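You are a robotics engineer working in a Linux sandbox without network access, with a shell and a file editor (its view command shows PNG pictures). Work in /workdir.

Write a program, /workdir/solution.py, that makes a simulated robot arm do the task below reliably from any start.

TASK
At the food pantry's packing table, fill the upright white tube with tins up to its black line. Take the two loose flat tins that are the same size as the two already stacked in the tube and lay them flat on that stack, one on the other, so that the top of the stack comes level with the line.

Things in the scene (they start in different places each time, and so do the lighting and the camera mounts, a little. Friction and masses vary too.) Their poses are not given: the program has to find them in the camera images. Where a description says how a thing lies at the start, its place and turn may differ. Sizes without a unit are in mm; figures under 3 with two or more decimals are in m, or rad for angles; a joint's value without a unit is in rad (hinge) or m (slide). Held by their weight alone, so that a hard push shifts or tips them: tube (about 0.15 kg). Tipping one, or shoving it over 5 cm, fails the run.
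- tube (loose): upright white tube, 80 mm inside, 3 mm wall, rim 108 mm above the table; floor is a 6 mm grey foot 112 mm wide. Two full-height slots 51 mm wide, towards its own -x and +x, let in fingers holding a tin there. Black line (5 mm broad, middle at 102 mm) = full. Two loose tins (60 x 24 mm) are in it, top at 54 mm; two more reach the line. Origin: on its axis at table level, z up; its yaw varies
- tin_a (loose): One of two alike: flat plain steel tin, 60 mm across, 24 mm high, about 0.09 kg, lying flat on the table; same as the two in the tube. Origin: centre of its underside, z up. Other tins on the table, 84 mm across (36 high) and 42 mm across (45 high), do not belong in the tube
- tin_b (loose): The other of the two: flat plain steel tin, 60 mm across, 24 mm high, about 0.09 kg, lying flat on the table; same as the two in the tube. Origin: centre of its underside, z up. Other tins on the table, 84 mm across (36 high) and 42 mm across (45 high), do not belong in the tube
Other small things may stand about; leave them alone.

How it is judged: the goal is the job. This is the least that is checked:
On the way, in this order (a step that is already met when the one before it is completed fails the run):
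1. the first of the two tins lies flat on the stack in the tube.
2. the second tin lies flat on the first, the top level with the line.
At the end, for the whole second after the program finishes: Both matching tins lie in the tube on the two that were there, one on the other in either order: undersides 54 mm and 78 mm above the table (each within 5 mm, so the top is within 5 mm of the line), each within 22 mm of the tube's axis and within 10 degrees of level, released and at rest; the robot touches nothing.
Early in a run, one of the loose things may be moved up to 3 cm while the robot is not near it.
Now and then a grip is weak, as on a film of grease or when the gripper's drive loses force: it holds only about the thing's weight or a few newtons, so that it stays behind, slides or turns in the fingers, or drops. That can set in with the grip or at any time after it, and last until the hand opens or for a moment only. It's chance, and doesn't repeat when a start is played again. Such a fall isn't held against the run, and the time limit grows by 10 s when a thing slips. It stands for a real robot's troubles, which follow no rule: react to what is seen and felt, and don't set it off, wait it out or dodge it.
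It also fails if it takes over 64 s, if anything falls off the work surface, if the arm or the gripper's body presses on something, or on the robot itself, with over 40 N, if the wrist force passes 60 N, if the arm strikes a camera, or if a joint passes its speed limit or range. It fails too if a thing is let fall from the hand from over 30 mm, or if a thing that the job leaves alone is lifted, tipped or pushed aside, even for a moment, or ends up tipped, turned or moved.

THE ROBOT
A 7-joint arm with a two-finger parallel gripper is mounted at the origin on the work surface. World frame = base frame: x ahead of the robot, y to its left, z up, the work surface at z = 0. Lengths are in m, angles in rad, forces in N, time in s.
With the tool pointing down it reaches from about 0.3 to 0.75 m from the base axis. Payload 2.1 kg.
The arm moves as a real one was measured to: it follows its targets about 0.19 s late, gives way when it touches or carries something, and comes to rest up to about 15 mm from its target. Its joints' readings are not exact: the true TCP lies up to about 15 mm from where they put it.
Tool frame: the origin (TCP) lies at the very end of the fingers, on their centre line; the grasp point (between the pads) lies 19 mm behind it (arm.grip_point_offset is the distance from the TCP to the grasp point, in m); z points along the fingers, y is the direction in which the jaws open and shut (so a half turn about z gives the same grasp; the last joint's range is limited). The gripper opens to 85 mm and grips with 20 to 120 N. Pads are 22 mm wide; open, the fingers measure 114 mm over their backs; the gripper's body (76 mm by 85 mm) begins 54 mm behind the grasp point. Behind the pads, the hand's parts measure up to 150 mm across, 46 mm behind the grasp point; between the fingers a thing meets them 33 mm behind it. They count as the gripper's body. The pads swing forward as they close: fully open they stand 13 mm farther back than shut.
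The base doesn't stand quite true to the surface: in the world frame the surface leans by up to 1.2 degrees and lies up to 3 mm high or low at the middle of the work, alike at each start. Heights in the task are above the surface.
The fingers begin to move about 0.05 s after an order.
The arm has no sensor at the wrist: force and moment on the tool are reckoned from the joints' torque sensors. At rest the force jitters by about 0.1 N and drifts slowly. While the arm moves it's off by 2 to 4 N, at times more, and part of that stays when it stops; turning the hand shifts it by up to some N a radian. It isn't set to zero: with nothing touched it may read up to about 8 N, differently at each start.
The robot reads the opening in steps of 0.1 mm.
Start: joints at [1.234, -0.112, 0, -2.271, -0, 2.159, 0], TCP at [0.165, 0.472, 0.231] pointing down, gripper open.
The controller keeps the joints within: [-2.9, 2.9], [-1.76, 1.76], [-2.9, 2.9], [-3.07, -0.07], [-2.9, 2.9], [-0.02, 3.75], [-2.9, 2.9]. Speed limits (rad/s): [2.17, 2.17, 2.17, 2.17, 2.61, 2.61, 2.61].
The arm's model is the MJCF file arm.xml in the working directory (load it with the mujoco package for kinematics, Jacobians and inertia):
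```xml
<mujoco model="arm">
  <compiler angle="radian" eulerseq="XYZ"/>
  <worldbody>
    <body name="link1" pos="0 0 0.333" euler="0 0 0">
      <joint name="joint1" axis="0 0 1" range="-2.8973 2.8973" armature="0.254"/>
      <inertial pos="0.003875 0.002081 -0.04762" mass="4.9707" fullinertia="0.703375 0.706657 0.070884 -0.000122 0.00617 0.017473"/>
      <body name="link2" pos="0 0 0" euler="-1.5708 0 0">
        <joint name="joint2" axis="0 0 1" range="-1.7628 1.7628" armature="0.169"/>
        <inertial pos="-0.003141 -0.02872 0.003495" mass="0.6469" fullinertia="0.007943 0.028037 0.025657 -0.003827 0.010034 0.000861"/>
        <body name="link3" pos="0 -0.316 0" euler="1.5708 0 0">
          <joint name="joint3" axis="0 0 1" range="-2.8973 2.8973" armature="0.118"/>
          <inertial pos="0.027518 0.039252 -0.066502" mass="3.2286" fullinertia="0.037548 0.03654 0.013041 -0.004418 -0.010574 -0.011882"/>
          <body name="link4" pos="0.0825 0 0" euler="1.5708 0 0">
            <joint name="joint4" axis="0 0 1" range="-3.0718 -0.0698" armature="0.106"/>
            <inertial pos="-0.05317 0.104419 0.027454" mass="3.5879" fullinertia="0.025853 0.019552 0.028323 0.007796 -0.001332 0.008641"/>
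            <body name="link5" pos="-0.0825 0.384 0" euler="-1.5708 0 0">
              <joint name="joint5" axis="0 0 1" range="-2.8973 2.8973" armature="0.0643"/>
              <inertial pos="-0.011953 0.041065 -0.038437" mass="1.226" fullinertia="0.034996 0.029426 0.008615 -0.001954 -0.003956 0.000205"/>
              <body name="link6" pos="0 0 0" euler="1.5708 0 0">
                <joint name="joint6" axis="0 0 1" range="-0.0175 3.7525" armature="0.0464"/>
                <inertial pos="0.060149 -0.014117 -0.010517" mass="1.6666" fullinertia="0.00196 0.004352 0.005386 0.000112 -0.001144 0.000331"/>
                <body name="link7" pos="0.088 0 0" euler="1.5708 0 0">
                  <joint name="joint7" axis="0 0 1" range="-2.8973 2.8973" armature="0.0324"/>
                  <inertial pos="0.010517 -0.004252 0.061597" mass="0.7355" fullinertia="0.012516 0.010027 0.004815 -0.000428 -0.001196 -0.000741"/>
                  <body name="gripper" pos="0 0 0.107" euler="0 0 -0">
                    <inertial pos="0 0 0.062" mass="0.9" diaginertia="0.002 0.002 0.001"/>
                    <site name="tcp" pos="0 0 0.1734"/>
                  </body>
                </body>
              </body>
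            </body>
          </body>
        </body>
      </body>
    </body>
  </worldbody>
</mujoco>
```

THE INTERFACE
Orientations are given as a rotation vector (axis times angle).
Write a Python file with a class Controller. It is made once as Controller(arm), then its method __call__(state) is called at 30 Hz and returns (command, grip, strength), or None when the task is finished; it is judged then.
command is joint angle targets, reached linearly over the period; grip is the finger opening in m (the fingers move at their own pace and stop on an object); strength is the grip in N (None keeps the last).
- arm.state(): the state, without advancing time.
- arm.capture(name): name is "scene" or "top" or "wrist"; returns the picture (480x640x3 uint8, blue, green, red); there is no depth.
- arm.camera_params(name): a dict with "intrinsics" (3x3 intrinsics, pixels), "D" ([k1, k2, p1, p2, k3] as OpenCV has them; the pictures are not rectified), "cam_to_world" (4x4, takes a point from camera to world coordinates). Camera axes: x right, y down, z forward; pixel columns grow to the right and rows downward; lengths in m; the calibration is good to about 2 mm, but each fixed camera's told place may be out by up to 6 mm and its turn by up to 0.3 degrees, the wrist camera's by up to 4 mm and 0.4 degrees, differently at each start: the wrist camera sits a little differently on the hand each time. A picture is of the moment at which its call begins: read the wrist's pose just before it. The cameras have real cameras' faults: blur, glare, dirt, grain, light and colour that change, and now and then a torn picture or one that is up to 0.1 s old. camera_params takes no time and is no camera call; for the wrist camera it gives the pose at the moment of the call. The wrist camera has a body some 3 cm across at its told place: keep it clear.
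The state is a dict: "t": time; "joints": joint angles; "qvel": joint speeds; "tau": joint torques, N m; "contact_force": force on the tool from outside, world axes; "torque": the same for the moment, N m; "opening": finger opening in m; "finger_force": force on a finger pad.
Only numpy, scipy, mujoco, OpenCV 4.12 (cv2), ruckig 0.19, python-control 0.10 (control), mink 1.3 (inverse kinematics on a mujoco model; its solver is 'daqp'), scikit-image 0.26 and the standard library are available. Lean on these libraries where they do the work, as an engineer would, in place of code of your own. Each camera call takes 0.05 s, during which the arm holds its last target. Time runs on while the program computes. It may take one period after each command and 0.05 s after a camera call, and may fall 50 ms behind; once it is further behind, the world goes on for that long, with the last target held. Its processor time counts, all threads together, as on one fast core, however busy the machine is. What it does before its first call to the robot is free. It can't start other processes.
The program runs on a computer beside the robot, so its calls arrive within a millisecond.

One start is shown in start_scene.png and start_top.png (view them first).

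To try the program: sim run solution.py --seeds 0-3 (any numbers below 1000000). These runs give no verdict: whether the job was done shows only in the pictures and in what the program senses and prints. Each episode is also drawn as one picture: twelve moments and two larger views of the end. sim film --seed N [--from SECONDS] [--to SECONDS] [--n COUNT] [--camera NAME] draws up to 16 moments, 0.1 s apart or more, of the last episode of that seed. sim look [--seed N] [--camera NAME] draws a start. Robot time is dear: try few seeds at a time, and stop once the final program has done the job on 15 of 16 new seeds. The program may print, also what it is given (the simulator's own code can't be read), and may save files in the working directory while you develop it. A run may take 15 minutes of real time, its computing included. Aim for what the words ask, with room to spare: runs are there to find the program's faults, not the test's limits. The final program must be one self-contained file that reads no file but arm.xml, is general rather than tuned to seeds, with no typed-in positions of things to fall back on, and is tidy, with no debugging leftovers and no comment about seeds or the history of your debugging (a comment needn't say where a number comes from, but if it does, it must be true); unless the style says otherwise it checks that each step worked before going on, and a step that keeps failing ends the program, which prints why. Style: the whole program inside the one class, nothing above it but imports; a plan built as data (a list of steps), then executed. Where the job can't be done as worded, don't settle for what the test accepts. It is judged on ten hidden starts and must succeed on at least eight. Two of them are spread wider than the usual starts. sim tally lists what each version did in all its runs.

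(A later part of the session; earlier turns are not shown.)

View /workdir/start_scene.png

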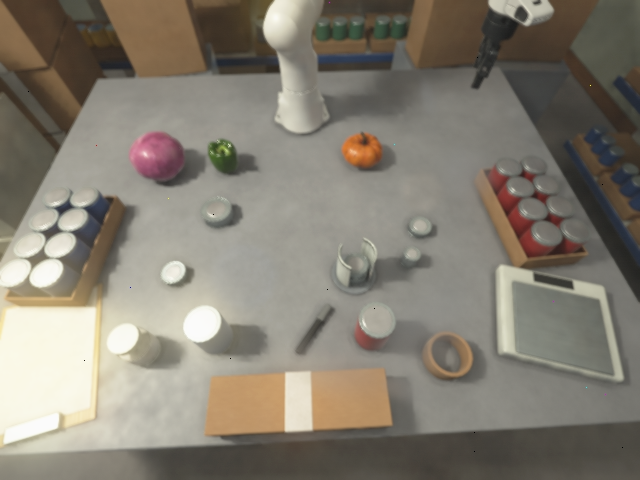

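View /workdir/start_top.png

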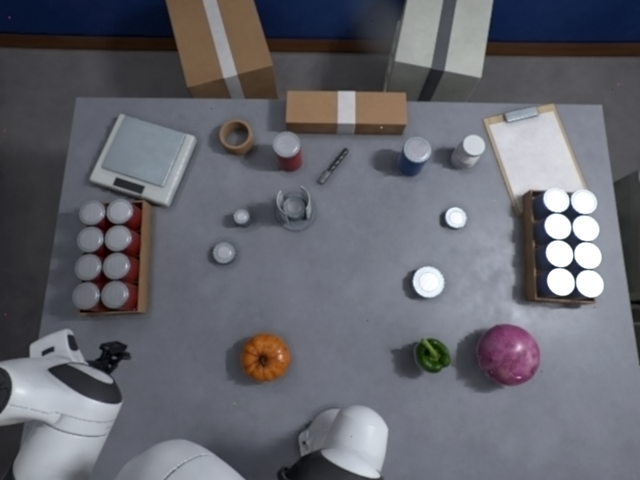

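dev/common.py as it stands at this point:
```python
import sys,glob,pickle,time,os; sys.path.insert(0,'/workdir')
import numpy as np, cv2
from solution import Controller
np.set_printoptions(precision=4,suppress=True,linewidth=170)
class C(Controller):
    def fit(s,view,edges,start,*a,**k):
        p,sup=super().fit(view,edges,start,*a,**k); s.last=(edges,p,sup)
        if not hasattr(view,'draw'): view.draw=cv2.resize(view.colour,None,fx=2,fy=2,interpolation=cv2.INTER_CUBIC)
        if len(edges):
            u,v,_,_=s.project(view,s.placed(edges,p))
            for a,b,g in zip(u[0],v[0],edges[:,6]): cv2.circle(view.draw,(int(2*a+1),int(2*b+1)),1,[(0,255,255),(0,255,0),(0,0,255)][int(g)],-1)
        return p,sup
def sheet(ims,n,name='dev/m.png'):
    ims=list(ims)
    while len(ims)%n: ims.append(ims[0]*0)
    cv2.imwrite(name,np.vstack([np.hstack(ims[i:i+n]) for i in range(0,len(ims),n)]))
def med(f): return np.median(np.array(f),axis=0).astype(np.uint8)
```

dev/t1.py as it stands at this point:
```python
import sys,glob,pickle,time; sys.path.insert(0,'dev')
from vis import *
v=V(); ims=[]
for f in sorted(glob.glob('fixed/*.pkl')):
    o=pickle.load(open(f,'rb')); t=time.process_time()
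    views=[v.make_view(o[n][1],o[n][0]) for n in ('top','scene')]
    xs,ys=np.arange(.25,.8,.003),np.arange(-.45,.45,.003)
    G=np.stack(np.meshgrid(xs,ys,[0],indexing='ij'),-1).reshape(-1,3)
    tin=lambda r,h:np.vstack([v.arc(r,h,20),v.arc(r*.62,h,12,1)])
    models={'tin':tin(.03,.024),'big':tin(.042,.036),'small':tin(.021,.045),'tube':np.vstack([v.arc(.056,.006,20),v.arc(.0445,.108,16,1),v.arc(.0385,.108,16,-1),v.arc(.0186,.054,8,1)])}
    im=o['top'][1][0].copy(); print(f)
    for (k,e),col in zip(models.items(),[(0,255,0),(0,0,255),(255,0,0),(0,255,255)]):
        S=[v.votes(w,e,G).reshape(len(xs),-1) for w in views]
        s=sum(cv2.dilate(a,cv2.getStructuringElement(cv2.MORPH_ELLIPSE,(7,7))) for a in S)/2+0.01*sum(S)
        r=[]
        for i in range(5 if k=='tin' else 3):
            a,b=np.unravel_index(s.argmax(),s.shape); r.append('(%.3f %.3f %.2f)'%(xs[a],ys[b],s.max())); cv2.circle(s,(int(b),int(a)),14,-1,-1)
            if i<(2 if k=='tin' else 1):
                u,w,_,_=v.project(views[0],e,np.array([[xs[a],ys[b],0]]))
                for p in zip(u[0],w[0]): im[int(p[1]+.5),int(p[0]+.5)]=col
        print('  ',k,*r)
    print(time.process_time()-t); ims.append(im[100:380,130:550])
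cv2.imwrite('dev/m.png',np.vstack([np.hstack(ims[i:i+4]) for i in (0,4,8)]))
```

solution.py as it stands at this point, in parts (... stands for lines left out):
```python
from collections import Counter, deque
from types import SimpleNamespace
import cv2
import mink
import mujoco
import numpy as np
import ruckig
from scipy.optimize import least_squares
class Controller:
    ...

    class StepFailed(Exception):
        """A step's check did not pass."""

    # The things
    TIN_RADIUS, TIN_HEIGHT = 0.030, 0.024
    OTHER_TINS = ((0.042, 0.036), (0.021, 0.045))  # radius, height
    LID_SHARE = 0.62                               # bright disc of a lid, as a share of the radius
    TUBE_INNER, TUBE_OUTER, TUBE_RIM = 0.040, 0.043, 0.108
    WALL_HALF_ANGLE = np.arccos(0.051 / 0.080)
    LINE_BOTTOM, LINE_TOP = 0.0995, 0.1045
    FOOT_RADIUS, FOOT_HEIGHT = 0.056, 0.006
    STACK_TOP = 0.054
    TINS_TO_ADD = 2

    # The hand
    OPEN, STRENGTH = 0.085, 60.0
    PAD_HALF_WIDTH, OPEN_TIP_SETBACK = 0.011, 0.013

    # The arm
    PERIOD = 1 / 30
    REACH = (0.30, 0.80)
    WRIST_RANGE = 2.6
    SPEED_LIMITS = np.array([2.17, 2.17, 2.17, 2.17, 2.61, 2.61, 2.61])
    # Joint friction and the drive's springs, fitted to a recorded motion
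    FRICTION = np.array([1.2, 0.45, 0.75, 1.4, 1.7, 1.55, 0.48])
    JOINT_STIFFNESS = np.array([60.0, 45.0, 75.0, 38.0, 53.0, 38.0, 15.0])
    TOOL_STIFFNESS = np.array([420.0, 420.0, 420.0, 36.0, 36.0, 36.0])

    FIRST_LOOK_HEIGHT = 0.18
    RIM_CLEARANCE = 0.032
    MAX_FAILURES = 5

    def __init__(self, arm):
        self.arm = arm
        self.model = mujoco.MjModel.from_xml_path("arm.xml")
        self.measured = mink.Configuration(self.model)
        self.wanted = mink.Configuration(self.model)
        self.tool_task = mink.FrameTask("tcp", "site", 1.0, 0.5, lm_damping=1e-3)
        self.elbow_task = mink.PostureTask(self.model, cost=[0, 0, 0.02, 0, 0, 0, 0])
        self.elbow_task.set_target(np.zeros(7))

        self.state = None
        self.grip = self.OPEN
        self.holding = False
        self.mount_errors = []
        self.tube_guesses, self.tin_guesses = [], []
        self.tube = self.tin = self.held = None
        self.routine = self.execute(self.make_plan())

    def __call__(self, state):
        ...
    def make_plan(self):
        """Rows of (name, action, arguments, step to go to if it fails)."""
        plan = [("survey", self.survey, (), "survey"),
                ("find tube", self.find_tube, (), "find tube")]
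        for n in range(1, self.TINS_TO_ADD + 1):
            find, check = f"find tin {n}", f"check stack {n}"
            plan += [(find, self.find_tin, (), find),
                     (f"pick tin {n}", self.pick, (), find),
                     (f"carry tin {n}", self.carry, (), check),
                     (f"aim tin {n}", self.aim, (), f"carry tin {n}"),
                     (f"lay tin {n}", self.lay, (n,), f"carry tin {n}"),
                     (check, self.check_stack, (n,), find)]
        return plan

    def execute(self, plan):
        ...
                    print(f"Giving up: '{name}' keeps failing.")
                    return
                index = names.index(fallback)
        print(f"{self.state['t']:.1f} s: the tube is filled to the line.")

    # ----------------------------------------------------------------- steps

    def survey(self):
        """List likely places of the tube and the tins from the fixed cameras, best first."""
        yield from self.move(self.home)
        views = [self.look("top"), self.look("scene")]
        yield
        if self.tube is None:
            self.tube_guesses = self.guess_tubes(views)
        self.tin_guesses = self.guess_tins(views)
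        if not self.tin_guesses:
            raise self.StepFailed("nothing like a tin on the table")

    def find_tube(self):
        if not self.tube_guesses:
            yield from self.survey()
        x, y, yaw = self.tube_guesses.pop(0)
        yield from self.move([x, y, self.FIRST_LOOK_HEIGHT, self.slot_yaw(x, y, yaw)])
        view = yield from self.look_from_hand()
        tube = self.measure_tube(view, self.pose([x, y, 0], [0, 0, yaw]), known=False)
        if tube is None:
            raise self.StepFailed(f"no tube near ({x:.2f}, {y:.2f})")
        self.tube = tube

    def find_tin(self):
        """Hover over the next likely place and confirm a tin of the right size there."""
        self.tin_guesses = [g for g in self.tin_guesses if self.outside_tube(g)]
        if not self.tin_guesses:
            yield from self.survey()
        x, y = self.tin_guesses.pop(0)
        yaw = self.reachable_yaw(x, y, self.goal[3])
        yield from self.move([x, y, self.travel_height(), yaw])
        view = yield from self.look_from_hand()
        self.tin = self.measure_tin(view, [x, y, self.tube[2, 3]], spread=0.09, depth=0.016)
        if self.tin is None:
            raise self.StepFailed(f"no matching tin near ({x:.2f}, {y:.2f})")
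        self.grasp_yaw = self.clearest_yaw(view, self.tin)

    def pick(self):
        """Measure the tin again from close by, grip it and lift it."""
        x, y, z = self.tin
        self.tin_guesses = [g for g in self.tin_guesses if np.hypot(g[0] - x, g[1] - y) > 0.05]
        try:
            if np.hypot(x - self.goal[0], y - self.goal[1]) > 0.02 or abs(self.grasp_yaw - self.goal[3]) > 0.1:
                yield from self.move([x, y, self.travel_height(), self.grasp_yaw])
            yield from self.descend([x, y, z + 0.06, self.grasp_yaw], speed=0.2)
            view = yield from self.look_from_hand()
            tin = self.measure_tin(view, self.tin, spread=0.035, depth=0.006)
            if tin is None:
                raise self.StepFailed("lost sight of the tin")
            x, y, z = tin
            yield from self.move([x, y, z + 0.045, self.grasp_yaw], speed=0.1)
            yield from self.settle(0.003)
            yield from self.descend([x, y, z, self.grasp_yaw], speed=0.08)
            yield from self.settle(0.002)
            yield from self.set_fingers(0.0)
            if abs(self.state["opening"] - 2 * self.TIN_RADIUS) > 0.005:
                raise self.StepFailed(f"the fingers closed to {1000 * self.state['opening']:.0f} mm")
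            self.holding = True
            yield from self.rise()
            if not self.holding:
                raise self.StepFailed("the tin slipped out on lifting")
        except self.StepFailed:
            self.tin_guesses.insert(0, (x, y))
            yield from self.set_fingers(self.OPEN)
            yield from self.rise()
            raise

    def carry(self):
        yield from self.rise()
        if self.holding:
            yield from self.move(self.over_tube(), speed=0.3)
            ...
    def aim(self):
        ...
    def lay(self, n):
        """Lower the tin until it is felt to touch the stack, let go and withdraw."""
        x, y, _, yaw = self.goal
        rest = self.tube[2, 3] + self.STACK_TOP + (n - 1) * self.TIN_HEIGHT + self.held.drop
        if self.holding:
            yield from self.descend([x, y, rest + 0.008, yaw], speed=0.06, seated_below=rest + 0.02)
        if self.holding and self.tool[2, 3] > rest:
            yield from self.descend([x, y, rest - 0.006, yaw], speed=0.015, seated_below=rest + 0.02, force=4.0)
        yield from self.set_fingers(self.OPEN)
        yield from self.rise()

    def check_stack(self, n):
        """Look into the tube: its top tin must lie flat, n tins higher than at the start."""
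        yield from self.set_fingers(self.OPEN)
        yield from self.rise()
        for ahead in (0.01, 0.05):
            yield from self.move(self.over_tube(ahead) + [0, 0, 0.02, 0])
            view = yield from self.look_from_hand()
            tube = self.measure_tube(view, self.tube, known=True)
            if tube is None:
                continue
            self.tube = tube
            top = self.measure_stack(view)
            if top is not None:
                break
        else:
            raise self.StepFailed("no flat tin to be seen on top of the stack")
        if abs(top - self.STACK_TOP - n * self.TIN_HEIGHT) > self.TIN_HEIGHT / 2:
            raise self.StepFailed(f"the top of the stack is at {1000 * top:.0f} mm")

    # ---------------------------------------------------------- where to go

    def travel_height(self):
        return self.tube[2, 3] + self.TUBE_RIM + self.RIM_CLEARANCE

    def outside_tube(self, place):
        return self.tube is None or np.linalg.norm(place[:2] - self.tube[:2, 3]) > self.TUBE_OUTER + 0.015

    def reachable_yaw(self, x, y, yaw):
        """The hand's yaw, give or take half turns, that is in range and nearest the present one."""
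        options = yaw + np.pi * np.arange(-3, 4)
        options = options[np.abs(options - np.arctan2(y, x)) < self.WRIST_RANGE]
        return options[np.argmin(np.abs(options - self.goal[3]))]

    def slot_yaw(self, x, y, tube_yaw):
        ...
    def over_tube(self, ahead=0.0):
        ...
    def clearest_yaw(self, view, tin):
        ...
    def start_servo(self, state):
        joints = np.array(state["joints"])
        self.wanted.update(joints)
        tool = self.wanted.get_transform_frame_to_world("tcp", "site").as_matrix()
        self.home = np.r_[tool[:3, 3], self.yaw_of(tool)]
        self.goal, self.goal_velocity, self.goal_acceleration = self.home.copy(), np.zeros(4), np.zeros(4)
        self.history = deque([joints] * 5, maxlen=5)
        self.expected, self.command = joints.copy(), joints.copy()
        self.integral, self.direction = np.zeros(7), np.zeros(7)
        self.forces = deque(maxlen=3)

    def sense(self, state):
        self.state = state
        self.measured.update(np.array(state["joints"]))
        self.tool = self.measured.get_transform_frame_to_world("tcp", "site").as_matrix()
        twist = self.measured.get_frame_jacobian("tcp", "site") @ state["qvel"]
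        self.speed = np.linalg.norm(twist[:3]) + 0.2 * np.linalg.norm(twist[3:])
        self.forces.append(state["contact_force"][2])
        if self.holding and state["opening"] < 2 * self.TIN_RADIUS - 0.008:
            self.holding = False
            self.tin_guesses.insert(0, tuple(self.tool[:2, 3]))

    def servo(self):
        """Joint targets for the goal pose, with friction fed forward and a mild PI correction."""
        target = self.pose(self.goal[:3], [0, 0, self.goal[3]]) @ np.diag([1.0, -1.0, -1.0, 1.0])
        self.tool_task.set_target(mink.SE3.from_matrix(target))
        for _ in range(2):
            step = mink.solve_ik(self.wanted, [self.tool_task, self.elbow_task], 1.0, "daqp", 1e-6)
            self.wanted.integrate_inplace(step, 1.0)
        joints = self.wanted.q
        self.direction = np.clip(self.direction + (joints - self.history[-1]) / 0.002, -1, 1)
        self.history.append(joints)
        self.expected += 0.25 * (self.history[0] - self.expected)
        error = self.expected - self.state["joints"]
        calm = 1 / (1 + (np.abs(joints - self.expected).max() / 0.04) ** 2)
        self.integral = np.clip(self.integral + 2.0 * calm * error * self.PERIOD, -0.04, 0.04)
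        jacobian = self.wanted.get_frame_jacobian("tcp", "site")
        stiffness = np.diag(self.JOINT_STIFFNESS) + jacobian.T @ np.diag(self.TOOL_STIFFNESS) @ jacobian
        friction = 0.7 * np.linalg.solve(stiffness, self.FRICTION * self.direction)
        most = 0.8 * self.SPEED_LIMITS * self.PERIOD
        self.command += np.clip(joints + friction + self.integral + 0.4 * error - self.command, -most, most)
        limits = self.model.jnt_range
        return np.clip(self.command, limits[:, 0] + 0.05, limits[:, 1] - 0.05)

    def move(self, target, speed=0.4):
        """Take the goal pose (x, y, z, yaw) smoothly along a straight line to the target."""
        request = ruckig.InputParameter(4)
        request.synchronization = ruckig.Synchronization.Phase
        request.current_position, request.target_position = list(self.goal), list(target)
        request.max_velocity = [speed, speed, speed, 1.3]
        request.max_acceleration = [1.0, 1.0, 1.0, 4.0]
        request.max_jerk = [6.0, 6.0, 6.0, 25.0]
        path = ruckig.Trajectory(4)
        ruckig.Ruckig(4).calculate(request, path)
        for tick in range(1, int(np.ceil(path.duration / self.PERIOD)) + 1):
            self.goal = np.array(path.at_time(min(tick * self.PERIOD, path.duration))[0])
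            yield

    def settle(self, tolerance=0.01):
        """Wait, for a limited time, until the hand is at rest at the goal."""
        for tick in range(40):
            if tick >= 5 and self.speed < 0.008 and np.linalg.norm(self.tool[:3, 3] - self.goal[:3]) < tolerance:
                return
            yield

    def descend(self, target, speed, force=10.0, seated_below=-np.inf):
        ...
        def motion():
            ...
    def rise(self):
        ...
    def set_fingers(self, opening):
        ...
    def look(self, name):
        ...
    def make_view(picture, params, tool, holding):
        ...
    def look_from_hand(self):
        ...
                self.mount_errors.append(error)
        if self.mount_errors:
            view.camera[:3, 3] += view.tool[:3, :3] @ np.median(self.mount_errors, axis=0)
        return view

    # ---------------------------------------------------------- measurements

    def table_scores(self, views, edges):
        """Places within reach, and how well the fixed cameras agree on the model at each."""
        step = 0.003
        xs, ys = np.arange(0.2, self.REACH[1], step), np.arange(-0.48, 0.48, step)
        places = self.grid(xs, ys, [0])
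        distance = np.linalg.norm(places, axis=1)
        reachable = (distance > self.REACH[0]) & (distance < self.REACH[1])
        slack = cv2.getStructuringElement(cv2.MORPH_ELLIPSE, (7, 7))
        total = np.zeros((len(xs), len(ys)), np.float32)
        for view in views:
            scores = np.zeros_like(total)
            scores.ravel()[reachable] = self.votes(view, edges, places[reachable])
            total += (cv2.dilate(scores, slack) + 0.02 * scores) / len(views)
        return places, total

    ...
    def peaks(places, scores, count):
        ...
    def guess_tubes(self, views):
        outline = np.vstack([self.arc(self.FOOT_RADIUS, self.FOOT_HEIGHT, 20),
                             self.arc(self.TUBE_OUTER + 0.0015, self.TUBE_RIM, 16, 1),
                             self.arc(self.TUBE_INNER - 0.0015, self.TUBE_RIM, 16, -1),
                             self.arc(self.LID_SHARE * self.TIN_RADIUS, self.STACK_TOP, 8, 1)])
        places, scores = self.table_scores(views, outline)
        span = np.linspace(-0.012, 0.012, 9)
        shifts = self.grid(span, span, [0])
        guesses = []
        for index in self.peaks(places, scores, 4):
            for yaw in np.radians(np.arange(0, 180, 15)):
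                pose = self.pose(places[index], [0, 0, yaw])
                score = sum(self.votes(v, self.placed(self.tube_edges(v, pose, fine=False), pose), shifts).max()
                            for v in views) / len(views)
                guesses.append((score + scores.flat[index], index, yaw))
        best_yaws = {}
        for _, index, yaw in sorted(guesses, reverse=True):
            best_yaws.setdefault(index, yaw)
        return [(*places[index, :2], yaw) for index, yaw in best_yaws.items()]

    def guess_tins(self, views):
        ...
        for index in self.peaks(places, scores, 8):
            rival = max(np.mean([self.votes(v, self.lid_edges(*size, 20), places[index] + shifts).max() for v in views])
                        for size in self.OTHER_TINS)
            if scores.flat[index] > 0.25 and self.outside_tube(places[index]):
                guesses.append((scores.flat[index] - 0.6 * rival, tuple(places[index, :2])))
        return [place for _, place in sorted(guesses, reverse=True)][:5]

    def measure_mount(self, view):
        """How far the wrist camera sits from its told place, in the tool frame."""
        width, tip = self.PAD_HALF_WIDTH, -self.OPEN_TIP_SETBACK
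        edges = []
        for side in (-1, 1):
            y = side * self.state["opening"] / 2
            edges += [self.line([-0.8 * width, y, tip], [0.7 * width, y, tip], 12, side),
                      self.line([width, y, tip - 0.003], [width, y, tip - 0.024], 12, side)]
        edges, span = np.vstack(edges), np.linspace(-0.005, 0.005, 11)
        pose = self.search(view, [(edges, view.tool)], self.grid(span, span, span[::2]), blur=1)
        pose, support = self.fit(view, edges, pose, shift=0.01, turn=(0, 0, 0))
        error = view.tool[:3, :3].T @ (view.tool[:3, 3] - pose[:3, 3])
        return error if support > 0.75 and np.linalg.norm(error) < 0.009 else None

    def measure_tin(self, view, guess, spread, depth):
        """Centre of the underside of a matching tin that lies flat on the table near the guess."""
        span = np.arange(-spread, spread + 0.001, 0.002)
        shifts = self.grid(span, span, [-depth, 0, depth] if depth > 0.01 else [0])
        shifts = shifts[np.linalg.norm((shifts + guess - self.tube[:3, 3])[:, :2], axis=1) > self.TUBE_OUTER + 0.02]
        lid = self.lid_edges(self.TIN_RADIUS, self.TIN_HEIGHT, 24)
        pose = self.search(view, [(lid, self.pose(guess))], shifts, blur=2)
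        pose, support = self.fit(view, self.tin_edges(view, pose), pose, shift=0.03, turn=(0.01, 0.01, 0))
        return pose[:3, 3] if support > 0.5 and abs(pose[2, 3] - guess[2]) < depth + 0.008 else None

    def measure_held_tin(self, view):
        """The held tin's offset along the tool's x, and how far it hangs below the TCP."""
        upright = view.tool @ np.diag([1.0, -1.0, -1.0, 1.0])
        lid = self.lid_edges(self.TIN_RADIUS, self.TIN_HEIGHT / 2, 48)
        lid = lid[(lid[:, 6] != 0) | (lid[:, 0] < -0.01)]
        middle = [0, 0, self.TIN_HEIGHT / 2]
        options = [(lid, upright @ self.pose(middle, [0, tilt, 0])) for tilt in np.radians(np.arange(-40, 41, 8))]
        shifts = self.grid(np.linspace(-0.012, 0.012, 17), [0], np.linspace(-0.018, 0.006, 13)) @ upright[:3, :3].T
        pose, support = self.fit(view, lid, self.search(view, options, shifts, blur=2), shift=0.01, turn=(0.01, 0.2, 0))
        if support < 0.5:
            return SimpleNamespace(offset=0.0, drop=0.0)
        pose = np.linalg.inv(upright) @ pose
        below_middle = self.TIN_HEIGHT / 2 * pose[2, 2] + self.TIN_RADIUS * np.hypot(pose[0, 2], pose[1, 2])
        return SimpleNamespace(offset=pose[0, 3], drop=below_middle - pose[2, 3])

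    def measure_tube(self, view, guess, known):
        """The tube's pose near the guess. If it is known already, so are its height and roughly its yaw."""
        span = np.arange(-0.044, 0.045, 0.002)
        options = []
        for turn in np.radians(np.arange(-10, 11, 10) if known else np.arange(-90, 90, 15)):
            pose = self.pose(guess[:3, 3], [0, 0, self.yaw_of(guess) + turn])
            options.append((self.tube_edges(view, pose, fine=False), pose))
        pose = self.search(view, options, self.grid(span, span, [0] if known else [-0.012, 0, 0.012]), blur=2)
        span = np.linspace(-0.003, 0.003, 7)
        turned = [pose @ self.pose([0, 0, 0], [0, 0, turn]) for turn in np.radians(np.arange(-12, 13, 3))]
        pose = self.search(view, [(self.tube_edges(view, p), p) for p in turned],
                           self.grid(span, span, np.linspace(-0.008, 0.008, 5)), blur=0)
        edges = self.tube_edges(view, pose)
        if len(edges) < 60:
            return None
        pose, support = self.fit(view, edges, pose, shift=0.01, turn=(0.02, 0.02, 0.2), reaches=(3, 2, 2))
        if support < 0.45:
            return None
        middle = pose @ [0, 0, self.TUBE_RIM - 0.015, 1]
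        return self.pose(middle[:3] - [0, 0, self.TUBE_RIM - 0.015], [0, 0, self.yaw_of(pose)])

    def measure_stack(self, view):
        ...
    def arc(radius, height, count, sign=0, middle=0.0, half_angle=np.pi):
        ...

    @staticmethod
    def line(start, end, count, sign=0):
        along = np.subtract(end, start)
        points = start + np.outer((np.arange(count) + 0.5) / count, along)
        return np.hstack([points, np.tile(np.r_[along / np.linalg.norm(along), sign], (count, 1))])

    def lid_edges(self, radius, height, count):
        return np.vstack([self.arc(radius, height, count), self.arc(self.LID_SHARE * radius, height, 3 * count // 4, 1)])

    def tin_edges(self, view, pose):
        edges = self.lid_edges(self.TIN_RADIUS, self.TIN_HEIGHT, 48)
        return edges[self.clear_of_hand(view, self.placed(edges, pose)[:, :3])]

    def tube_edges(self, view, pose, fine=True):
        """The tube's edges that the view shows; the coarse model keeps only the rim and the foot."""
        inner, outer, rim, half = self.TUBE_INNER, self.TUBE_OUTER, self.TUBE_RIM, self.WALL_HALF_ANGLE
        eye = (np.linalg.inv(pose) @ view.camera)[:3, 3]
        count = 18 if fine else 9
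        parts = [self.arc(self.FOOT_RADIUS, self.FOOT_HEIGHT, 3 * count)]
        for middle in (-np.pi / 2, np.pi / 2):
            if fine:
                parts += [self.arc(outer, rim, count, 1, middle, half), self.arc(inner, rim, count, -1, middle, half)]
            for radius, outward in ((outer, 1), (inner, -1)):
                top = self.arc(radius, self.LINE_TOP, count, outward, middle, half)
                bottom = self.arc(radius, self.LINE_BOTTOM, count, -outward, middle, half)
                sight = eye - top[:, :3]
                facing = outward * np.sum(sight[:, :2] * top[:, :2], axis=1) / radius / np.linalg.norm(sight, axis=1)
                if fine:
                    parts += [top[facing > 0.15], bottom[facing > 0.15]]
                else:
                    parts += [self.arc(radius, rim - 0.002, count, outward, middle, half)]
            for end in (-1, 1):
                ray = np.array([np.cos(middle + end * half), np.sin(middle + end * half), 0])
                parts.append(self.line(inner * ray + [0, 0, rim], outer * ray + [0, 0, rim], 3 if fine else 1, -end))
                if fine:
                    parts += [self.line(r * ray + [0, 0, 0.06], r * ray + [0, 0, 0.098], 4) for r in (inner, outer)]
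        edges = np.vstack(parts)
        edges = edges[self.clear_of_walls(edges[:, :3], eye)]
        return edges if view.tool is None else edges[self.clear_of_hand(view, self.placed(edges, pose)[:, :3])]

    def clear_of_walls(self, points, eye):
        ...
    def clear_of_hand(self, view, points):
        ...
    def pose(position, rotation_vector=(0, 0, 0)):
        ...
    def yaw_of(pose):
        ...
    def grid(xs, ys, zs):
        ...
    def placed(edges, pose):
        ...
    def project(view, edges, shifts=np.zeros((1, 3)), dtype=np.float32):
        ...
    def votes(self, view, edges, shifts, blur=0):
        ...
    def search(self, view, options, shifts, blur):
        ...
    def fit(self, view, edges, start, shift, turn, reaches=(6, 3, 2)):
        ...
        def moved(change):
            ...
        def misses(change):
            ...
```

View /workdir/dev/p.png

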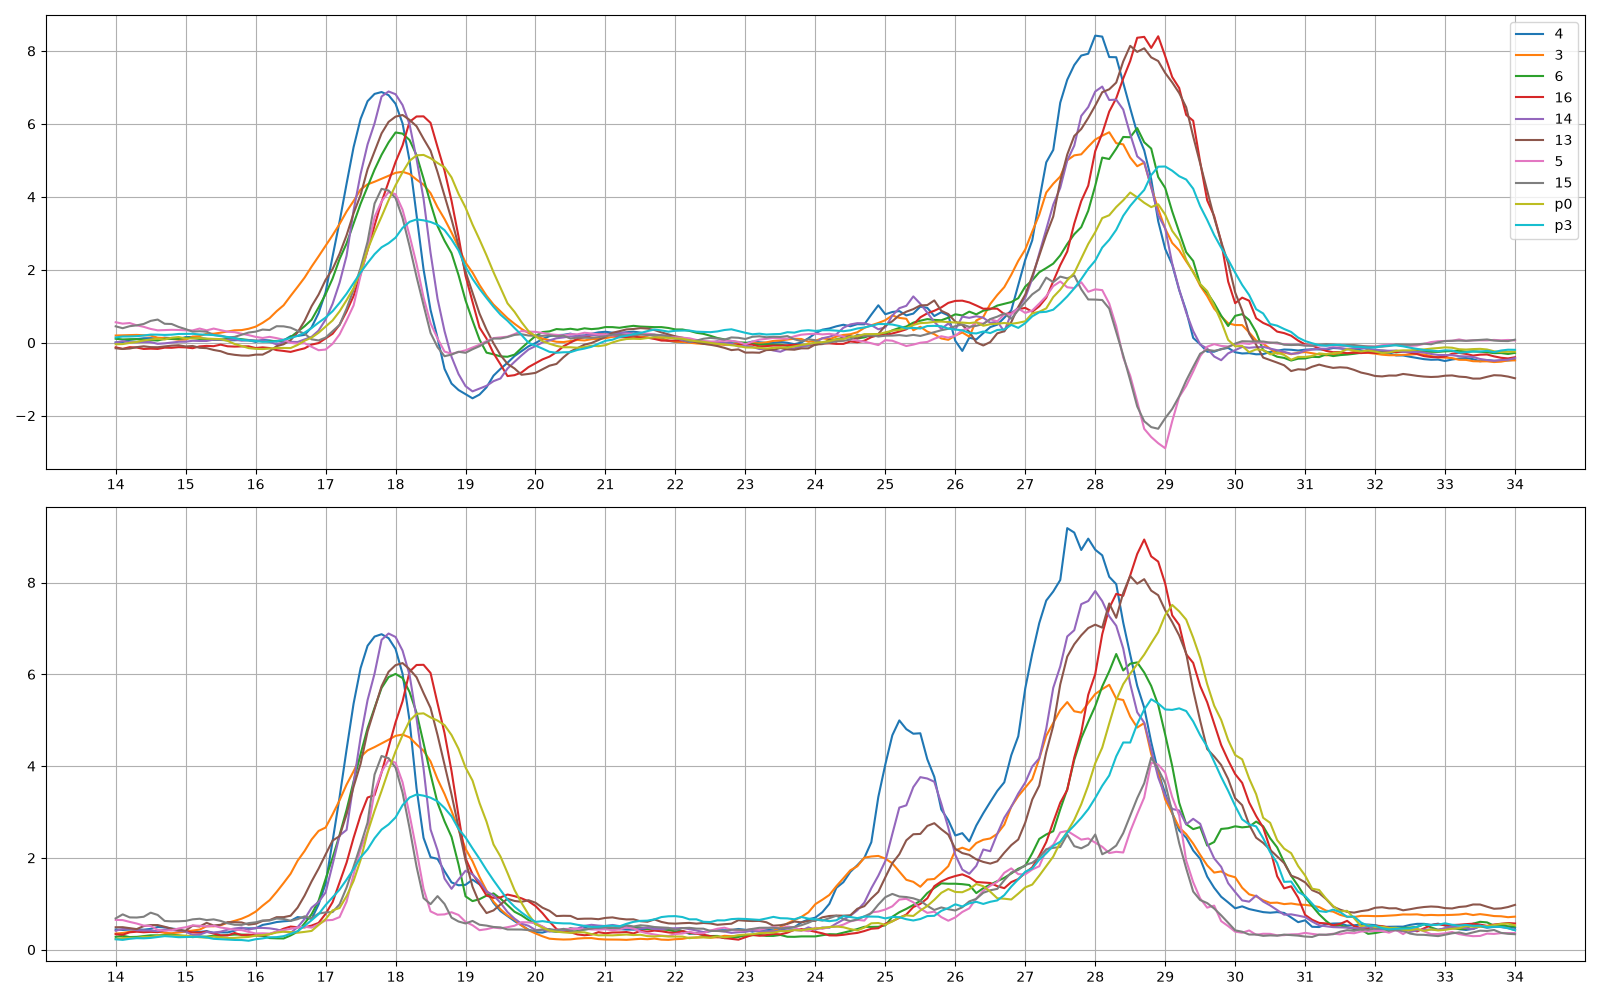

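```bash
cd /workdir; cat > dev/t5.py <<'E'
from common import *
c=C(None)
for k in range(4):
    log,p=pickle.load(open(f'data/p1_{k}.pkl','rb')); c.start_servo(p[8]['st'])
    c.sense(p[9]['st']); w=c.make_view(p[9]['im'],p[9]['par'],c.tool,False); e=c.measure_mount(w)
    c.sense(p[10]['st']); w=c.make_view(p[10]['im'],p[10]['par'],c.tool,False); c.OPEN_TIP_SETBACK=.005; e2=c.measure_mount(w); c.OPEN_TIP_SETBACK=.013
    print(p[10]['st']['opening'],e,e2,c.last[2])
L,V,M=pickle.load(open('runs/r000.pkl','rb'))
for l in L:
    t=l['st']['t']
    if 9.15<t<9.8 or 16.3<t<17.3 or 28.4<t<28.8 or 20.6<t<20.9: print(round(t,2),l['tool'][:3,3]*1000,l['goal'][2].round(4),l['st']['contact_force'].round(1),l['st']['opening'],round(l['st']['finger_force'],1))
E
python dev/t5.py
```

```text
0.059976 [ 0.0008 -0.0016  0.0009] [ 0.0008 -0.0016  0.0012] 1.0
0.059976 [ 0.003   0.0004 -0.0018] [ 0.0032  0.0004 -0.0015] 0.9791666666666666
0.059976 [ 0.0015 -0.0004 -0.0031] [ 0.0017 -0.0005 -0.003 ] 1.0
0.059976 [0.0006 0.0007 0.0026] [0.0007 0.0007 0.003 ] 1.0
9.18 [ 533.3435 -174.3676   -0.6886] -0.001 [0.7 1.  0.1] 0.084966 0.0
9.21 [ 533.4843 -174.4145   -0.6006] -0.001 [0.4 0.8 0.3] 0.084966 0.0
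9.24 [ 533.5191 -174.4228   -0.5795] -0.001 [0.3 0.9 0.1] 0.084966 0.0
9.28 [ 533.5195 -174.4217   -0.5795] -0.001 [ 0.3  0.8 -0.2] 0.08365700000000001 0.0
9.31 [ 533.5187 -174.4236   -0.5796] -0.001 [0.2 1.1 0.1] 0.07949200000000001 0.0
9.34 [ 533.5189 -174.4227   -0.5796] -0.001 [ 0.1  1.  -0.2] 0.075089 0.0
9.38 [ 533.5158 -174.4209   -0.5804] -0.001 [-0.2  1.1  0.8] 0.070448 1.5
9.41 [ 535.3532 -175.3071    0.3912] -0.001 [ 3.3 -1.4  1.8] 0.065807 0.6
9.44 [ 537.1112 -176.15      1.3873] -0.001 [ 2.3 -1.5  3. ] 0.061047000000000004 1.8
9.47 [ 538.5252 -176.7714    2.5685] -0.001 [ 2.6 -0.9  0.9] 0.05831 66.0
9.51 [ 538.9029 -176.8146    2.9615] -0.001 [2.1 0.2 0.4] 0.05831 66.0
9.54 [ 538.5664 -176.5915    2.5687] -0.001 [1.4 0.4 0.1] 0.05831 66.0
9.57 [ 538.2101 -176.4037    2.1837] -0.001 [ 1.7 -0.2  2.2] 0.05831 66.3
9.61 [ 538.2225 -176.3964    2.2011] -0.0009 [ 1.2 -0.2  4.1] 0.05831 66.8
9.64 [ 538.2217 -176.3973    2.2011] -0.0007 [ 1. -0.  5.] 0.05831 66.8
9.68 [ 538.2219 -176.3963    2.2008] 0.0 [ 1.1 -0.3  5.1] 0.05831 66.8
9.71 [ 538.223  -176.3947    2.2013] 0.0014 [ 1.  -0.2  5.2] 0.05831 66.8
9.74 [ 538.2233 -176.3957    2.2015] 0.0037 [ 1.  -0.1  5. ] 0.05831 66.8
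9.78 [ 538.2234 -176.3961    2.2019] 0.007 [ 1.1 -0.1  5.2] 0.05831 66.8
16.32 [486.2658 -12.4908  64.2867] 0.0588 [ 2.8 -0.4  1.4] 0.05831 66.2
16.36 [486.1072 -12.4832  63.7981] 0.0583 [ 2.8 -0.7  1.4] 0.05831 66.2
16.39 [485.9419 -12.4761  63.2264] 0.0578 [ 2.7 -0.7  1.7] 0.05831 66.2
16.43 [485.7717 -12.4654  62.5791] 0.0573 [ 2.3 -0.8  1.6] 0.05831 66.2
16.46 [485.6159 -12.4566  61.8852] 0.0568 [ 2.2 -0.7  1.8] 0.05831 66.2
16.49 [485.4798 -12.4505  61.1597] 0.0563 [ 2.1 -0.6  1.2] 0.05831 66.2
16.52 [485.3708 -12.4465  60.4227] 0.0558 [ 2.  -0.5  1.3] 0.05831 66.2
16.56 [485.2923 -12.4428  59.6905] 0.0553 [ 1.7 -0.3  0.7] 0.05831 66.2
16.59 [485.2476 -12.4411  58.9789] 0.0548 [1.5 0.3 0.4] 0.05831 66.2
16.62 [485.2258 -12.4399  58.2943] 0.0543 [1.4 0.  0.6] 0.05831 66.2
16.66 [485.6323 -12.44    57.9233] 0.0538 [ 0.9 -0.1  4.8] 0.05831 66.8
16.69 [486.085  -12.4504  57.9747] 0.0533 [ 0.2 -0.2  2.3] 0.05831 66.5
16.73 [486.2447 -12.4524  58.0022] 0.0528 [ 0.3 -0.3  1.8] 0.05831 66.4
16.76 [486.2948 -12.455   57.9674] 0.0524 [-0.  -0.2  2.2] 0.05831 66.4
16.79 [486.3633 -12.4576  57.9261] 0.0521 [-0.3 -0.3  2.6] 0.05831 66.4
16.82 [486.4525 -12.458   57.8862] 0.0521 [-0.3 -0.4  3. ] 0.05831 66.4
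16.86 [486.5477 -12.4628  57.8544] 0.0521 [-0.9 -0.2  3.8] 0.05831 66.4
16.89 [486.6222 -12.4624  57.845 ] 0.0521 [-1.  -0.1  3.9] 0.05831 66.4
16.93 [486.6905 -12.464   57.8268] 0.0521 [-1.   0.2  4.5] 0.05831 66.4
16.96 [486.7429 -12.4672  57.8195] 0.0521 [-1.   0.1  4.7] 0.05831 66.5
16.99 [486.7986 -12.4681  57.8065] 0.0521 [-1.   0.1  5. ] 0.05831 66.5
17.02 [486.8313 -12.4692  57.7971] 0.0521 [-0.9  0.1  5.2] 0.05831 66.5
17.06 [486.8618 -12.4687  57.7868] 0.0521 [-0.9  0.2  5.4] 0.05831 66.5
17.09 [486.8347 -12.4667  57.6888] 0.0521 [0.4 0.3 1.5] 0.059738000000000006 10.0
17.12 [486.4676 -12.4568  57.0672] 0.0521 [0.7 0.3 2. ] 0.064141 0.0
17.16 [485.9971 -12.4461  56.0991] 0.0521 [1.2 0.5 1.9] 0.068901 0.0
17.19 [485.5069 -12.4315  54.927 ] 0.0521 [1.6 1.1 2.1] 0.073423 0.0
17.23 [485.0527 -12.4202  53.6716] 0.0521 [2.2 1.1 2. ] 0.077945 0.0
17.26 [484.6884 -12.4104  52.4468] 0.0521 [2.1 1.1 1.5] 0.08222900000000001 0.0
17.29 [484.4158 -12.4042  51.3297] 0.0521 [2.2 0.7 2. ] 0.084728 0.0
20.63 [655.5897  10.4897  41.107 ] 0.1471 [ 0.7  0.6 -1.4] 0.084966 0.0
20.67 [657.6544  10.7862  31.6789] 0.1471 [-0.7 -0.2 -1.1] 0.084966 0.0
20.7 [661.2108  11.0769  24.2217] 0.1471 [-2.   0.4 -2.1] 0.084966 0.0
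20.73 [665.7317  11.4623  22.437 ] 0.1471 [-4.2  1.   5.4] 0.084966 4.8
20.77 [674.5373  12.0175  25.7603] 0.1471 [-3.3 -0.1 -5.4] 0.084966 0.0
20.8 [686.4531  12.5296  31.1972] 0.1471 [-1.   0.6 -6.2] 0.084966 0.0
20.83 [700.2461  12.9934  39.4156] 0.1471 [-0.2  0.8 -6.3] 0.084966 0.0
20.87 [715.3596  13.4055  50.7334] 0.1471 [ 1.4  1.9 -4.8] 0.084966 0.0
28.42 [461.7005 238.5795  16.3843] -0.0045 [2.  0.1 1.8] 0.084966 0.0
28.45 [461.908  238.6377  13.3467] -0.0072 [2.  0.9 0.9] 0.084966 0.0
28.48 [461.9874 238.6372  10.1255] -0.0098 [1.2 1.  1.1] 0.084966 0.0
28.52 [461.9535 238.5799   6.794 ] -0.0122 [2.1 0.6 2.2] 0.084966 0.0
28.55 [461.841  238.4918   3.4338] -0.0141 [2.  0.4 1.4] 0.084966 0.0
28.58 [461.6797 238.3824   0.1089] -0.0153 [2.3 1.  0.8] 0.084966 0.0
28.62 [462.3734 238.6696  -1.7198] -0.0017 [-31.1 -12.9  65.6] 0.084966 34.9
28.65 [461.8887 238.4434  -0.7456] -0.0014 [0.7 0.7 2.3] 0.084966 0.0
28.68 [462.3399 238.5634  -0.9009] -0.0007 [2.3 1.1 2.1] 0.084966 0.0
28.72 [462.6978 238.6332  -1.4373] 0.0007 [-4.5 -1.7 19. ] 0.084966 10.6
28.75 [462.7254 238.6443  -1.0185] 0.0029 [1.4 0.7 0.5] 0.084966 0.0
28.78 [462.8464 238.6967  -0.9189] 0.0062 [2.3 1.4 0.4] 0.084966 0.0
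```

```bash
cd /workdir; cat > dev/ed.py <<'E'
def edit(pairs,f='/workdir/solution.py'):
    s=open(f).read()
    for a,b in pairs:
        if isinstance(a,tuple):
            i=s.index(a[0]); j=s.index(a[1],i); s=s[:i]+b+s[j:]
        else:
            assert s.count(a)==1,(s.count(a),a); s=s.replace(a,b)
    open(f,'w').write(s)
E
cat > dev/e1.py <<'E'
from ed import edit
edit([
("    LID_SHARE = 0.62                               # bright disc of a lid, as a share of the radius\n",
 "    LID_DISC, LID_RIM = 0.60, 0.95                 # a lid's two visible rings, as shares of the radius\n"),
("REACH = (0.30, 0.80)","REACH = (0.30, 0.76)"),
("self.arc(self.LID_SHARE * self.TIN_RADIUS","self.arc(self.LID_DISC * self.TIN_RADIUS"),
(("    def lid_edges","    def tube_edges"),'''    def lid_edges(self, radius, height, count):
        return np.vstack([self.arc(self.LID_RIM * radius, height, count),
                          self.arc(self.LID_DISC * radius, height, 3 * count // 4, 1)])

'''),
(("    def measure_tin","    def measure_held"),'''    def measure_tin(self, view, guess, spread, depth):
        """Centre of the underside of a matching tin lying flat near the guess, within depth of its height."""
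        def match(size, centre, spread):
            span = np.arange(-spread, spread + 0.001, 0.002)
            shifts = self.grid(span, span, [-depth / 2, 0, depth / 2])
            shifts = shifts[self.outside_tube(centre + shifts)]
            if not len(shifts):
                return centre, 0.0
            pose = self.search(view, [(self.lid_edges(*size, 24), self.pose(centre))], shifts, blur=2)
            edges = self.lid_edges(*size, 48)
            shown = self.clear_of_hand(view, self.placed(edges, pose)[:, :3])
            pose, support = self.fit(view, edges[shown], pose, shift=0.03, turn=(0.01, 0.01, 0))
            return pose[:3, 3], support * shown.mean() * (abs(pose[2, 3] - guess[2]) < depth)

        tin, support = match((self.TIN_RADIUS, self.TIN_HEIGHT), np.array(guess), spread)
        rival = max(match(size, np.r_[tin[:2], guess[2]], 0.016)[1] for size in self.OTHER_TINS)
        return tin if support > max(0.5, rival) else None

'''),
(("    def outside_tube","    def reachable_yaw"),'''    def outside_tube(self, places):
        distance = np.linalg.norm(np.asarray(places)[..., :2] - self.tube[:2, 3], axis=-1)
        return distance > self.TUBE_OUTER + 0.02

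    def within_reach(self, x, y):
        return np.array([x, y]) * np.clip(np.hypot(x, y), self.REACH[0], self.REACH[1] - 0.03) / np.hypot(x, y)

'''),
(("    def survey","    def carry"),'''    def survey(self):
        """Take the fixed cameras' pictures with the arm out of their way."""
        yield from self.move(self.home)
        self.table_views = [self.look("top"), self.look("scene")]

    def find_tube(self):
        """Hover over the likeliest place of the tube and measure it there."""
        x, y, yaw = self.guess_tube()
        yield from self.move([*self.within_reach(x, y), self.FIRST_LOOK_HEIGHT, self.slot_yaw(x, y, yaw)])
        view = yield from self.look_from_hand()
        self.tube = self.measure_tube(view, self.pose([x, y, 0], [0, 0, yaw]), known=False)
        if self.tube is None:
            self.let_downs.append((x, y))
            raise self.StepFailed(f"no tube near ({x:.2f}, {y:.2f})")
        self.tin_guesses = self.guess_tins(self.TINS_TO_ADD + 1)

    def find_tin(self, n):
        """Hover over the next likely place and confirm a tin of the right size there."""
        if not self.tin_guesses:
            yield from self.survey()
            self.tin_guesses = self.guess_tins(self.TINS_TO_ADD + 2 - n)
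        x, y, spread = self.tin_guesses[0]
        hover = self.within_reach(x, y)
        yield from self.move([*hover, self.travel_height(), self.reachable_yaw(x, y, self.goal[3])])
        view = yield from self.look_from_hand()
        self.tin = self.measure_tin(view, [x, y, self.tube[2, 3]], spread, depth=0.02)
        if self.tin is None:
            self.let_downs.append(self.tin_guesses.pop(0)[:2])
            raise self.StepFailed(f"no matching tin near ({x:.2f}, {y:.2f})")
        self.tin_guesses.remove(min(self.tin_guesses, key=lambda guess: np.linalg.norm(guess[:2] - self.tin[:2])))
        self.grasp_yaw = self.clearest_yaw(view, self.tin)

    def pick(self):
        """Measure the tin again from close by, grip it and lift it."""
        x, y, z = self.tin
        yaw = self.grasp_yaw
        try:
            if np.hypot(x - self.goal[0], y - self.goal[1]) > 0.02 or abs(yaw - self.goal[3]) > 0.1:
                yield from self.move([x, y, self.travel_height(), yaw])
            yield from self.descend([x, y, z + 0.06, yaw], speed=0.15)
            view = yield from self.look_from_hand()
            tin = self.measure_tin(view, self.tin, spread=0.036, depth=0.014)
            if tin is None:
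                raise self.StepFailed("lost sight of the tin")
            x, y, z = tin
            if np.linalg.norm(tin[:2] - self.tool[:2, 3]) > 0.008:
                yield from self.move([x, y, z + 0.045, yaw], speed=0.1)
                yield from self.settle(0.005)
            yield from self.descend([x, y, z + 0.001, yaw], speed=0.06)
            yield from self.settle(0.003)
            yield from self.set_fingers(0.0)
            if abs(self.state["opening"] - 2 * self.TIN_RADIUS) > 0.005:
                raise self.StepFailed(f"the fingers closed to {1000 * self.state['opening']:.0f} mm")
        except self.StepFailed:
            self.tin_guesses.insert(0, (x, y, self.SEARCH_SPREAD))
            yield from self.set_fingers(self.OPEN)
            yield from self.rise()
            raise
        self.holding = True
        yield from self.rise()
        if not self.holding:
            yield from self.set_fingers(self.OPEN)
            raise self.StepFailed("the tin slipped out on lifting")

'''),
('''("find tube", self.find_tube, (), "find tube")]''','''("find tube", self.find_tube, (), "survey")]'''),
("(find, self.find_tin, (), find)","(find, self.find_tin, (n,), find)"),
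("        self.tube_guesses, self.tin_guesses = [], []\n        self.tube = self.tin = self.held = None\n",
 "        self.tin_guesses = []  # x, y and how far around it to search\n        self.let_downs = []    # places where the wrist camera did not find what was guessed\n        self.table_views = self.tube = self.tin = self.grasp_yaw = self.held = None\n"),
("    MAX_FAILURES = 5\n","    SEARCH_SPREAD, FALL_SPREAD = 0.054, 0.11\n    MAX_FAILURES = 5\n"),
("            self.tin_guesses.insert(0, tuple(self.tool[:2, 3]))","            self.tin_guesses.insert(0, (*self.tool[:2, 3], self.FALL_SPREAD))"),
('''            raise self.StepFailed(f"the top of the stack is at {1000 * top:.0f} mm")
''','''            raise self.StepFailed(f"the top of the stack is at {1000 * top:.0f} mm")
        self.tin_guesses = [guess for guess in self.tin_guesses if self.outside_tube(guess)]
'''),
("rest - 0.006, yaw], speed=0.015, seated_below=rest + 0.02, force=4.0","rest - 0.012, yaw], speed=0.02, seated_below=rest + 0.02, force=3.5"),
("        self.goal, self.goal_velocity, self.goal_acceleration = self.home.copy(), np.zeros(4), np.zeros(4)\n","        self.goal = self.home.copy()\n"),
('''        most = 0.8 * self.SPEED_LIMITS * self.PERIOD
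        self.command += np.clip(joints + friction + self.integral + 0.4 * error - self.command, -most, most)
''','''        change = joints + friction + self.integral + 0.4 * error - self.command
        self.command += change / max(1.0, self.share_of_speed_limit(change) / 0.85)
'''),
('''    def move(self, target, speed=0.4):
        """Take the goal pose (x, y, z, yaw) smoothly along a straight line to the target."""
''','''    def share_of_speed_limit(self, joint_step):
        return np.max(np.abs(joint_step) / (self.SPEED_LIMITS * self.PERIOD))

    def move(self, target, speed=0.4):
        """Take the goal pose (x, y, z, yaw) along a straight line, slower where a joint would race."""
'''),
(("        for tick in range(1, int(np.ceil","    def settle"),'''        time, pace = 0.0, 1.0
        while time < path.duration:
            time = min(time + pace * self.PERIOD, path.duration)
            self.goal = np.array(path.at_time(time)[0])
            yield
            pace = min(1.0, pace * 0.6 / (self.share_of_speed_limit(self.history[-1] - self.history[-2]) + 1e-6))

'''),
(("    def table_scores","    def measure_mount"),'''    def table_peaks(self, edges, count):
        """The best places within reach for a model in both fixed cameras, with their scores."""
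        step = 0.003
        xs, ys = np.arange(0.2, self.REACH[1], step), np.arange(-0.48, 0.48, step)
        places = self.grid(xs, ys, [0])
        distance = np.linalg.norm(places, axis=1)
        reachable = (distance > self.REACH[0]) & (distance < self.REACH[1])
        slack = cv2.getStructuringElement(cv2.MORPH_ELLIPSE, (7, 7))  # the cameras disagree by some mm
        total = np.zeros(len(places))
        for view in self.table_views:
            scores = np.zeros(len(places))
            scores[reachable] = self.votes(view, edges, places[reachable])
            total += cv2.dilate(scores.reshape(len(xs), -1), slack).ravel() + 0.02 * scores
        peaks = []
        for _ in range(count):
            place = places[total.argmax()]
            doubt = 0.2 * sum(np.linalg.norm(place[:2] - other) < 0.03 for other in self.let_downs)
            peaks.append((place, total.max() / len(self.table_views) - doubt))
            total[np.linalg.norm(places - place, axis=1) < 0.055] = -1
        return peaks

    def table_score(self, edges_for, pose):
        """How well a model fits about a pose, averaged over the fixed cameras."""
        span = np.linspace(-0.012, 0.012, 9)
        return np.mean([self.votes(view, self.placed(edges_for(view), pose), self.grid(span, span, [0])).max()
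                        for view in self.table_views])

    def guess_tube(self):
        outline = np.vstack([self.arc(self.FOOT_RADIUS, self.FOOT_HEIGHT, 20),
                             self.arc(self.TUBE_OUTER + 0.0015, self.TUBE_RIM, 16, 1),
                             self.arc(self.TUBE_INNER - 0.0015, self.TUBE_RIM, 16, -1),
                             self.arc(self.LID_DISC * self.TIN_RADIUS, self.STACK_TOP, 8, 1)])
        guesses = []
        for place, score in self.table_peaks(outline, 4):
            for yaw in np.radians(np.arange(0, 180, 15)):
                pose = self.pose(place, [0, 0, yaw])
                walls = self.table_score(lambda view: self.tube_edges(view, pose, fine=False), pose)
                guesses.append((score + walls, *place[:2], yaw))
        return max(guesses)[1:]

    def guess_tins(self, count):
        """The places that look most like a matching tin and least like the other sizes."""
        guesses = []
        for place, score in self.table_peaks(self.lid_edges(self.TIN_RADIUS, self.TIN_HEIGHT, 20), 8):
            rival = max(self.table_score(lambda view: self.lid_edges(*size, 20), self.pose(place))
                        for size in self.OTHER_TINS)
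            if self.outside_tube(place):
                guesses.append((score - 0.6 * rival, *place[:2]))
        return [(x, y, self.SEARCH_SPREAD) for _, x, y in sorted(guesses, reverse=True)[:count]]

'''),
("        span = np.arange(-0.044, 0.045, 0.002)\n","        span = np.arange(-self.SEARCH_SPREAD, self.SEARCH_SPREAD + 0.001, 0.002)\n"),
])
E
cd dev; python e1.py; cd ..
cat > dev/t6.py <<'E'
from common import *
c=C(None)
for f in sorted(glob.glob('fixed/*.pkl')):
    o=pickle.load(open(f,'rb'))
    c.table_views=[c.make_view(med(o[n][1]),o[n][0],None,False) for n in ('top','scene')]
    tg=c.guess_tube(); c.tube=c.pose([*tg[:2],0]); g=c.guess_tins(4)
    print(f,np.array(tg)*[1,1,57.3],np.array(g)[:,:2].round(2).tolist())
L,V,M=pickle.load(open('runs/r000.pkl','rb'))
for i,r in enumerate(V):
    if r['tool'] is None or r['tube'] is None: continue
    w=c.make_view(r['picture'],r['params'],r['tool'],r['holding']); w.camera=r['camera']; c.tube=r['tube']; s=r['step']; t=time.process_time()
    if 'find tin' in s or 'pick' in s: o=c.measure_tin(w,[*r['goal'][:2],.007],.054,.02)
    elif 'aim' in s: o=c.measure_held_tin(w)
    else: o=c.measure_stack(w)
    print(i,s,o,round(time.process_time()-t,2))
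E
python dev/t6.py
```

```text
fixed/f00.pkl [ 0.479 -0.012  0.   ] [[0.52, -0.16], [0.56, -0.26], [0.39, -0.01], [0.23, -0.44]]
fixed/f01.pkl [  0.482   -0.036  165.0122] [[0.56, 0.29], [0.48, 0.36], [0.22, 0.21], [0.22, -0.23]]
fixed/f02.pkl [ 0.635  -0.018  15.0011] [[0.54, -0.26], [0.52, -0.16], [0.5, 0.47], [0.57, 0.47]]
fixed/f03.pkl [  0.566   0.021 150.011] [[0.52, -0.15], [0.52, 0.32], [0.59, 0.27], [0.65, -0.03]]
fixed/f04.pkl [ 0.578   0.018  15.0011] [[0.38, -0.31], [0.68, 0.11], [0.71, 0.04], [0.34, -0.23]]
fixed/f05.pkl [  0.584    0.039  165.0122] [[0.62, -0.23], [0.58, 0.24], [0.59, -0.05], [0.23, -0.4]]
fixed/f06.pkl [ 0.557  -0.12   30.0022] [[0.52, 0.31], [0.62, 0.26], [0.46, -0.1], [0.25, -0.39]]
fixed/f07.pkl [  0.536   0.132 150.011] [[0.41, 0.3], [0.48, -0.23], [0.24, -0.45], [0.57, -0.26]]
fixed/f08.pkl [  0.65    -0.114  165.0122] [[0.45, 0.23], [0.59, 0.26], [0.73, -0.06], [0.22, -0.47]]
fixed/f09.pkl [  0.467   -0.108  165.0122] [[0.55, -0.23], [0.6, 0.29], [0.57, 0.47], [0.43, 0.23]]
fixed/f10.pkl [  0.491  -0.006 150.011] [[0.54, -0.16], [0.57, 0.35], [0.4, -0.47], [0.24, 0.2]]
fixed/f11.pkl [  0.53   -0.018 150.011] [[0.62, 0.11], [0.49, 0.22], [0.61, 0.05], [0.74, 0.13]]
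3 find tin 1 [ 0.5434 -0.2797  0.0058] 0.07
4 pick tin 1 [ 0.5309 -0.1762  0.0062] 0.07
5 aim tin 1 namespace(offset=np.float64(-0.0045300906112775985), drop=np.float64(-0.005614891020270768)) 0.02
6 check stack 1 0.07997500354840432 0.03
7 find tin 2 None 0.07
8 find tin 2 None 0.06
9 pick tin 2 None 0.07
10 find tin 2 None 0.07
13 find tin 2 [ 0.5433 -0.2795  0.007 ] 0.07
14 pick tin 2 [ 0.5415 -0.2776  0.0051] 0.06
15 aim tin 2 namespace(offset=np.float64(-0.0039003163883201686), drop=np.float64(-0.0053209519513906355)) 0.03
16 check stack 2 0.10405056401898909 0.03
```

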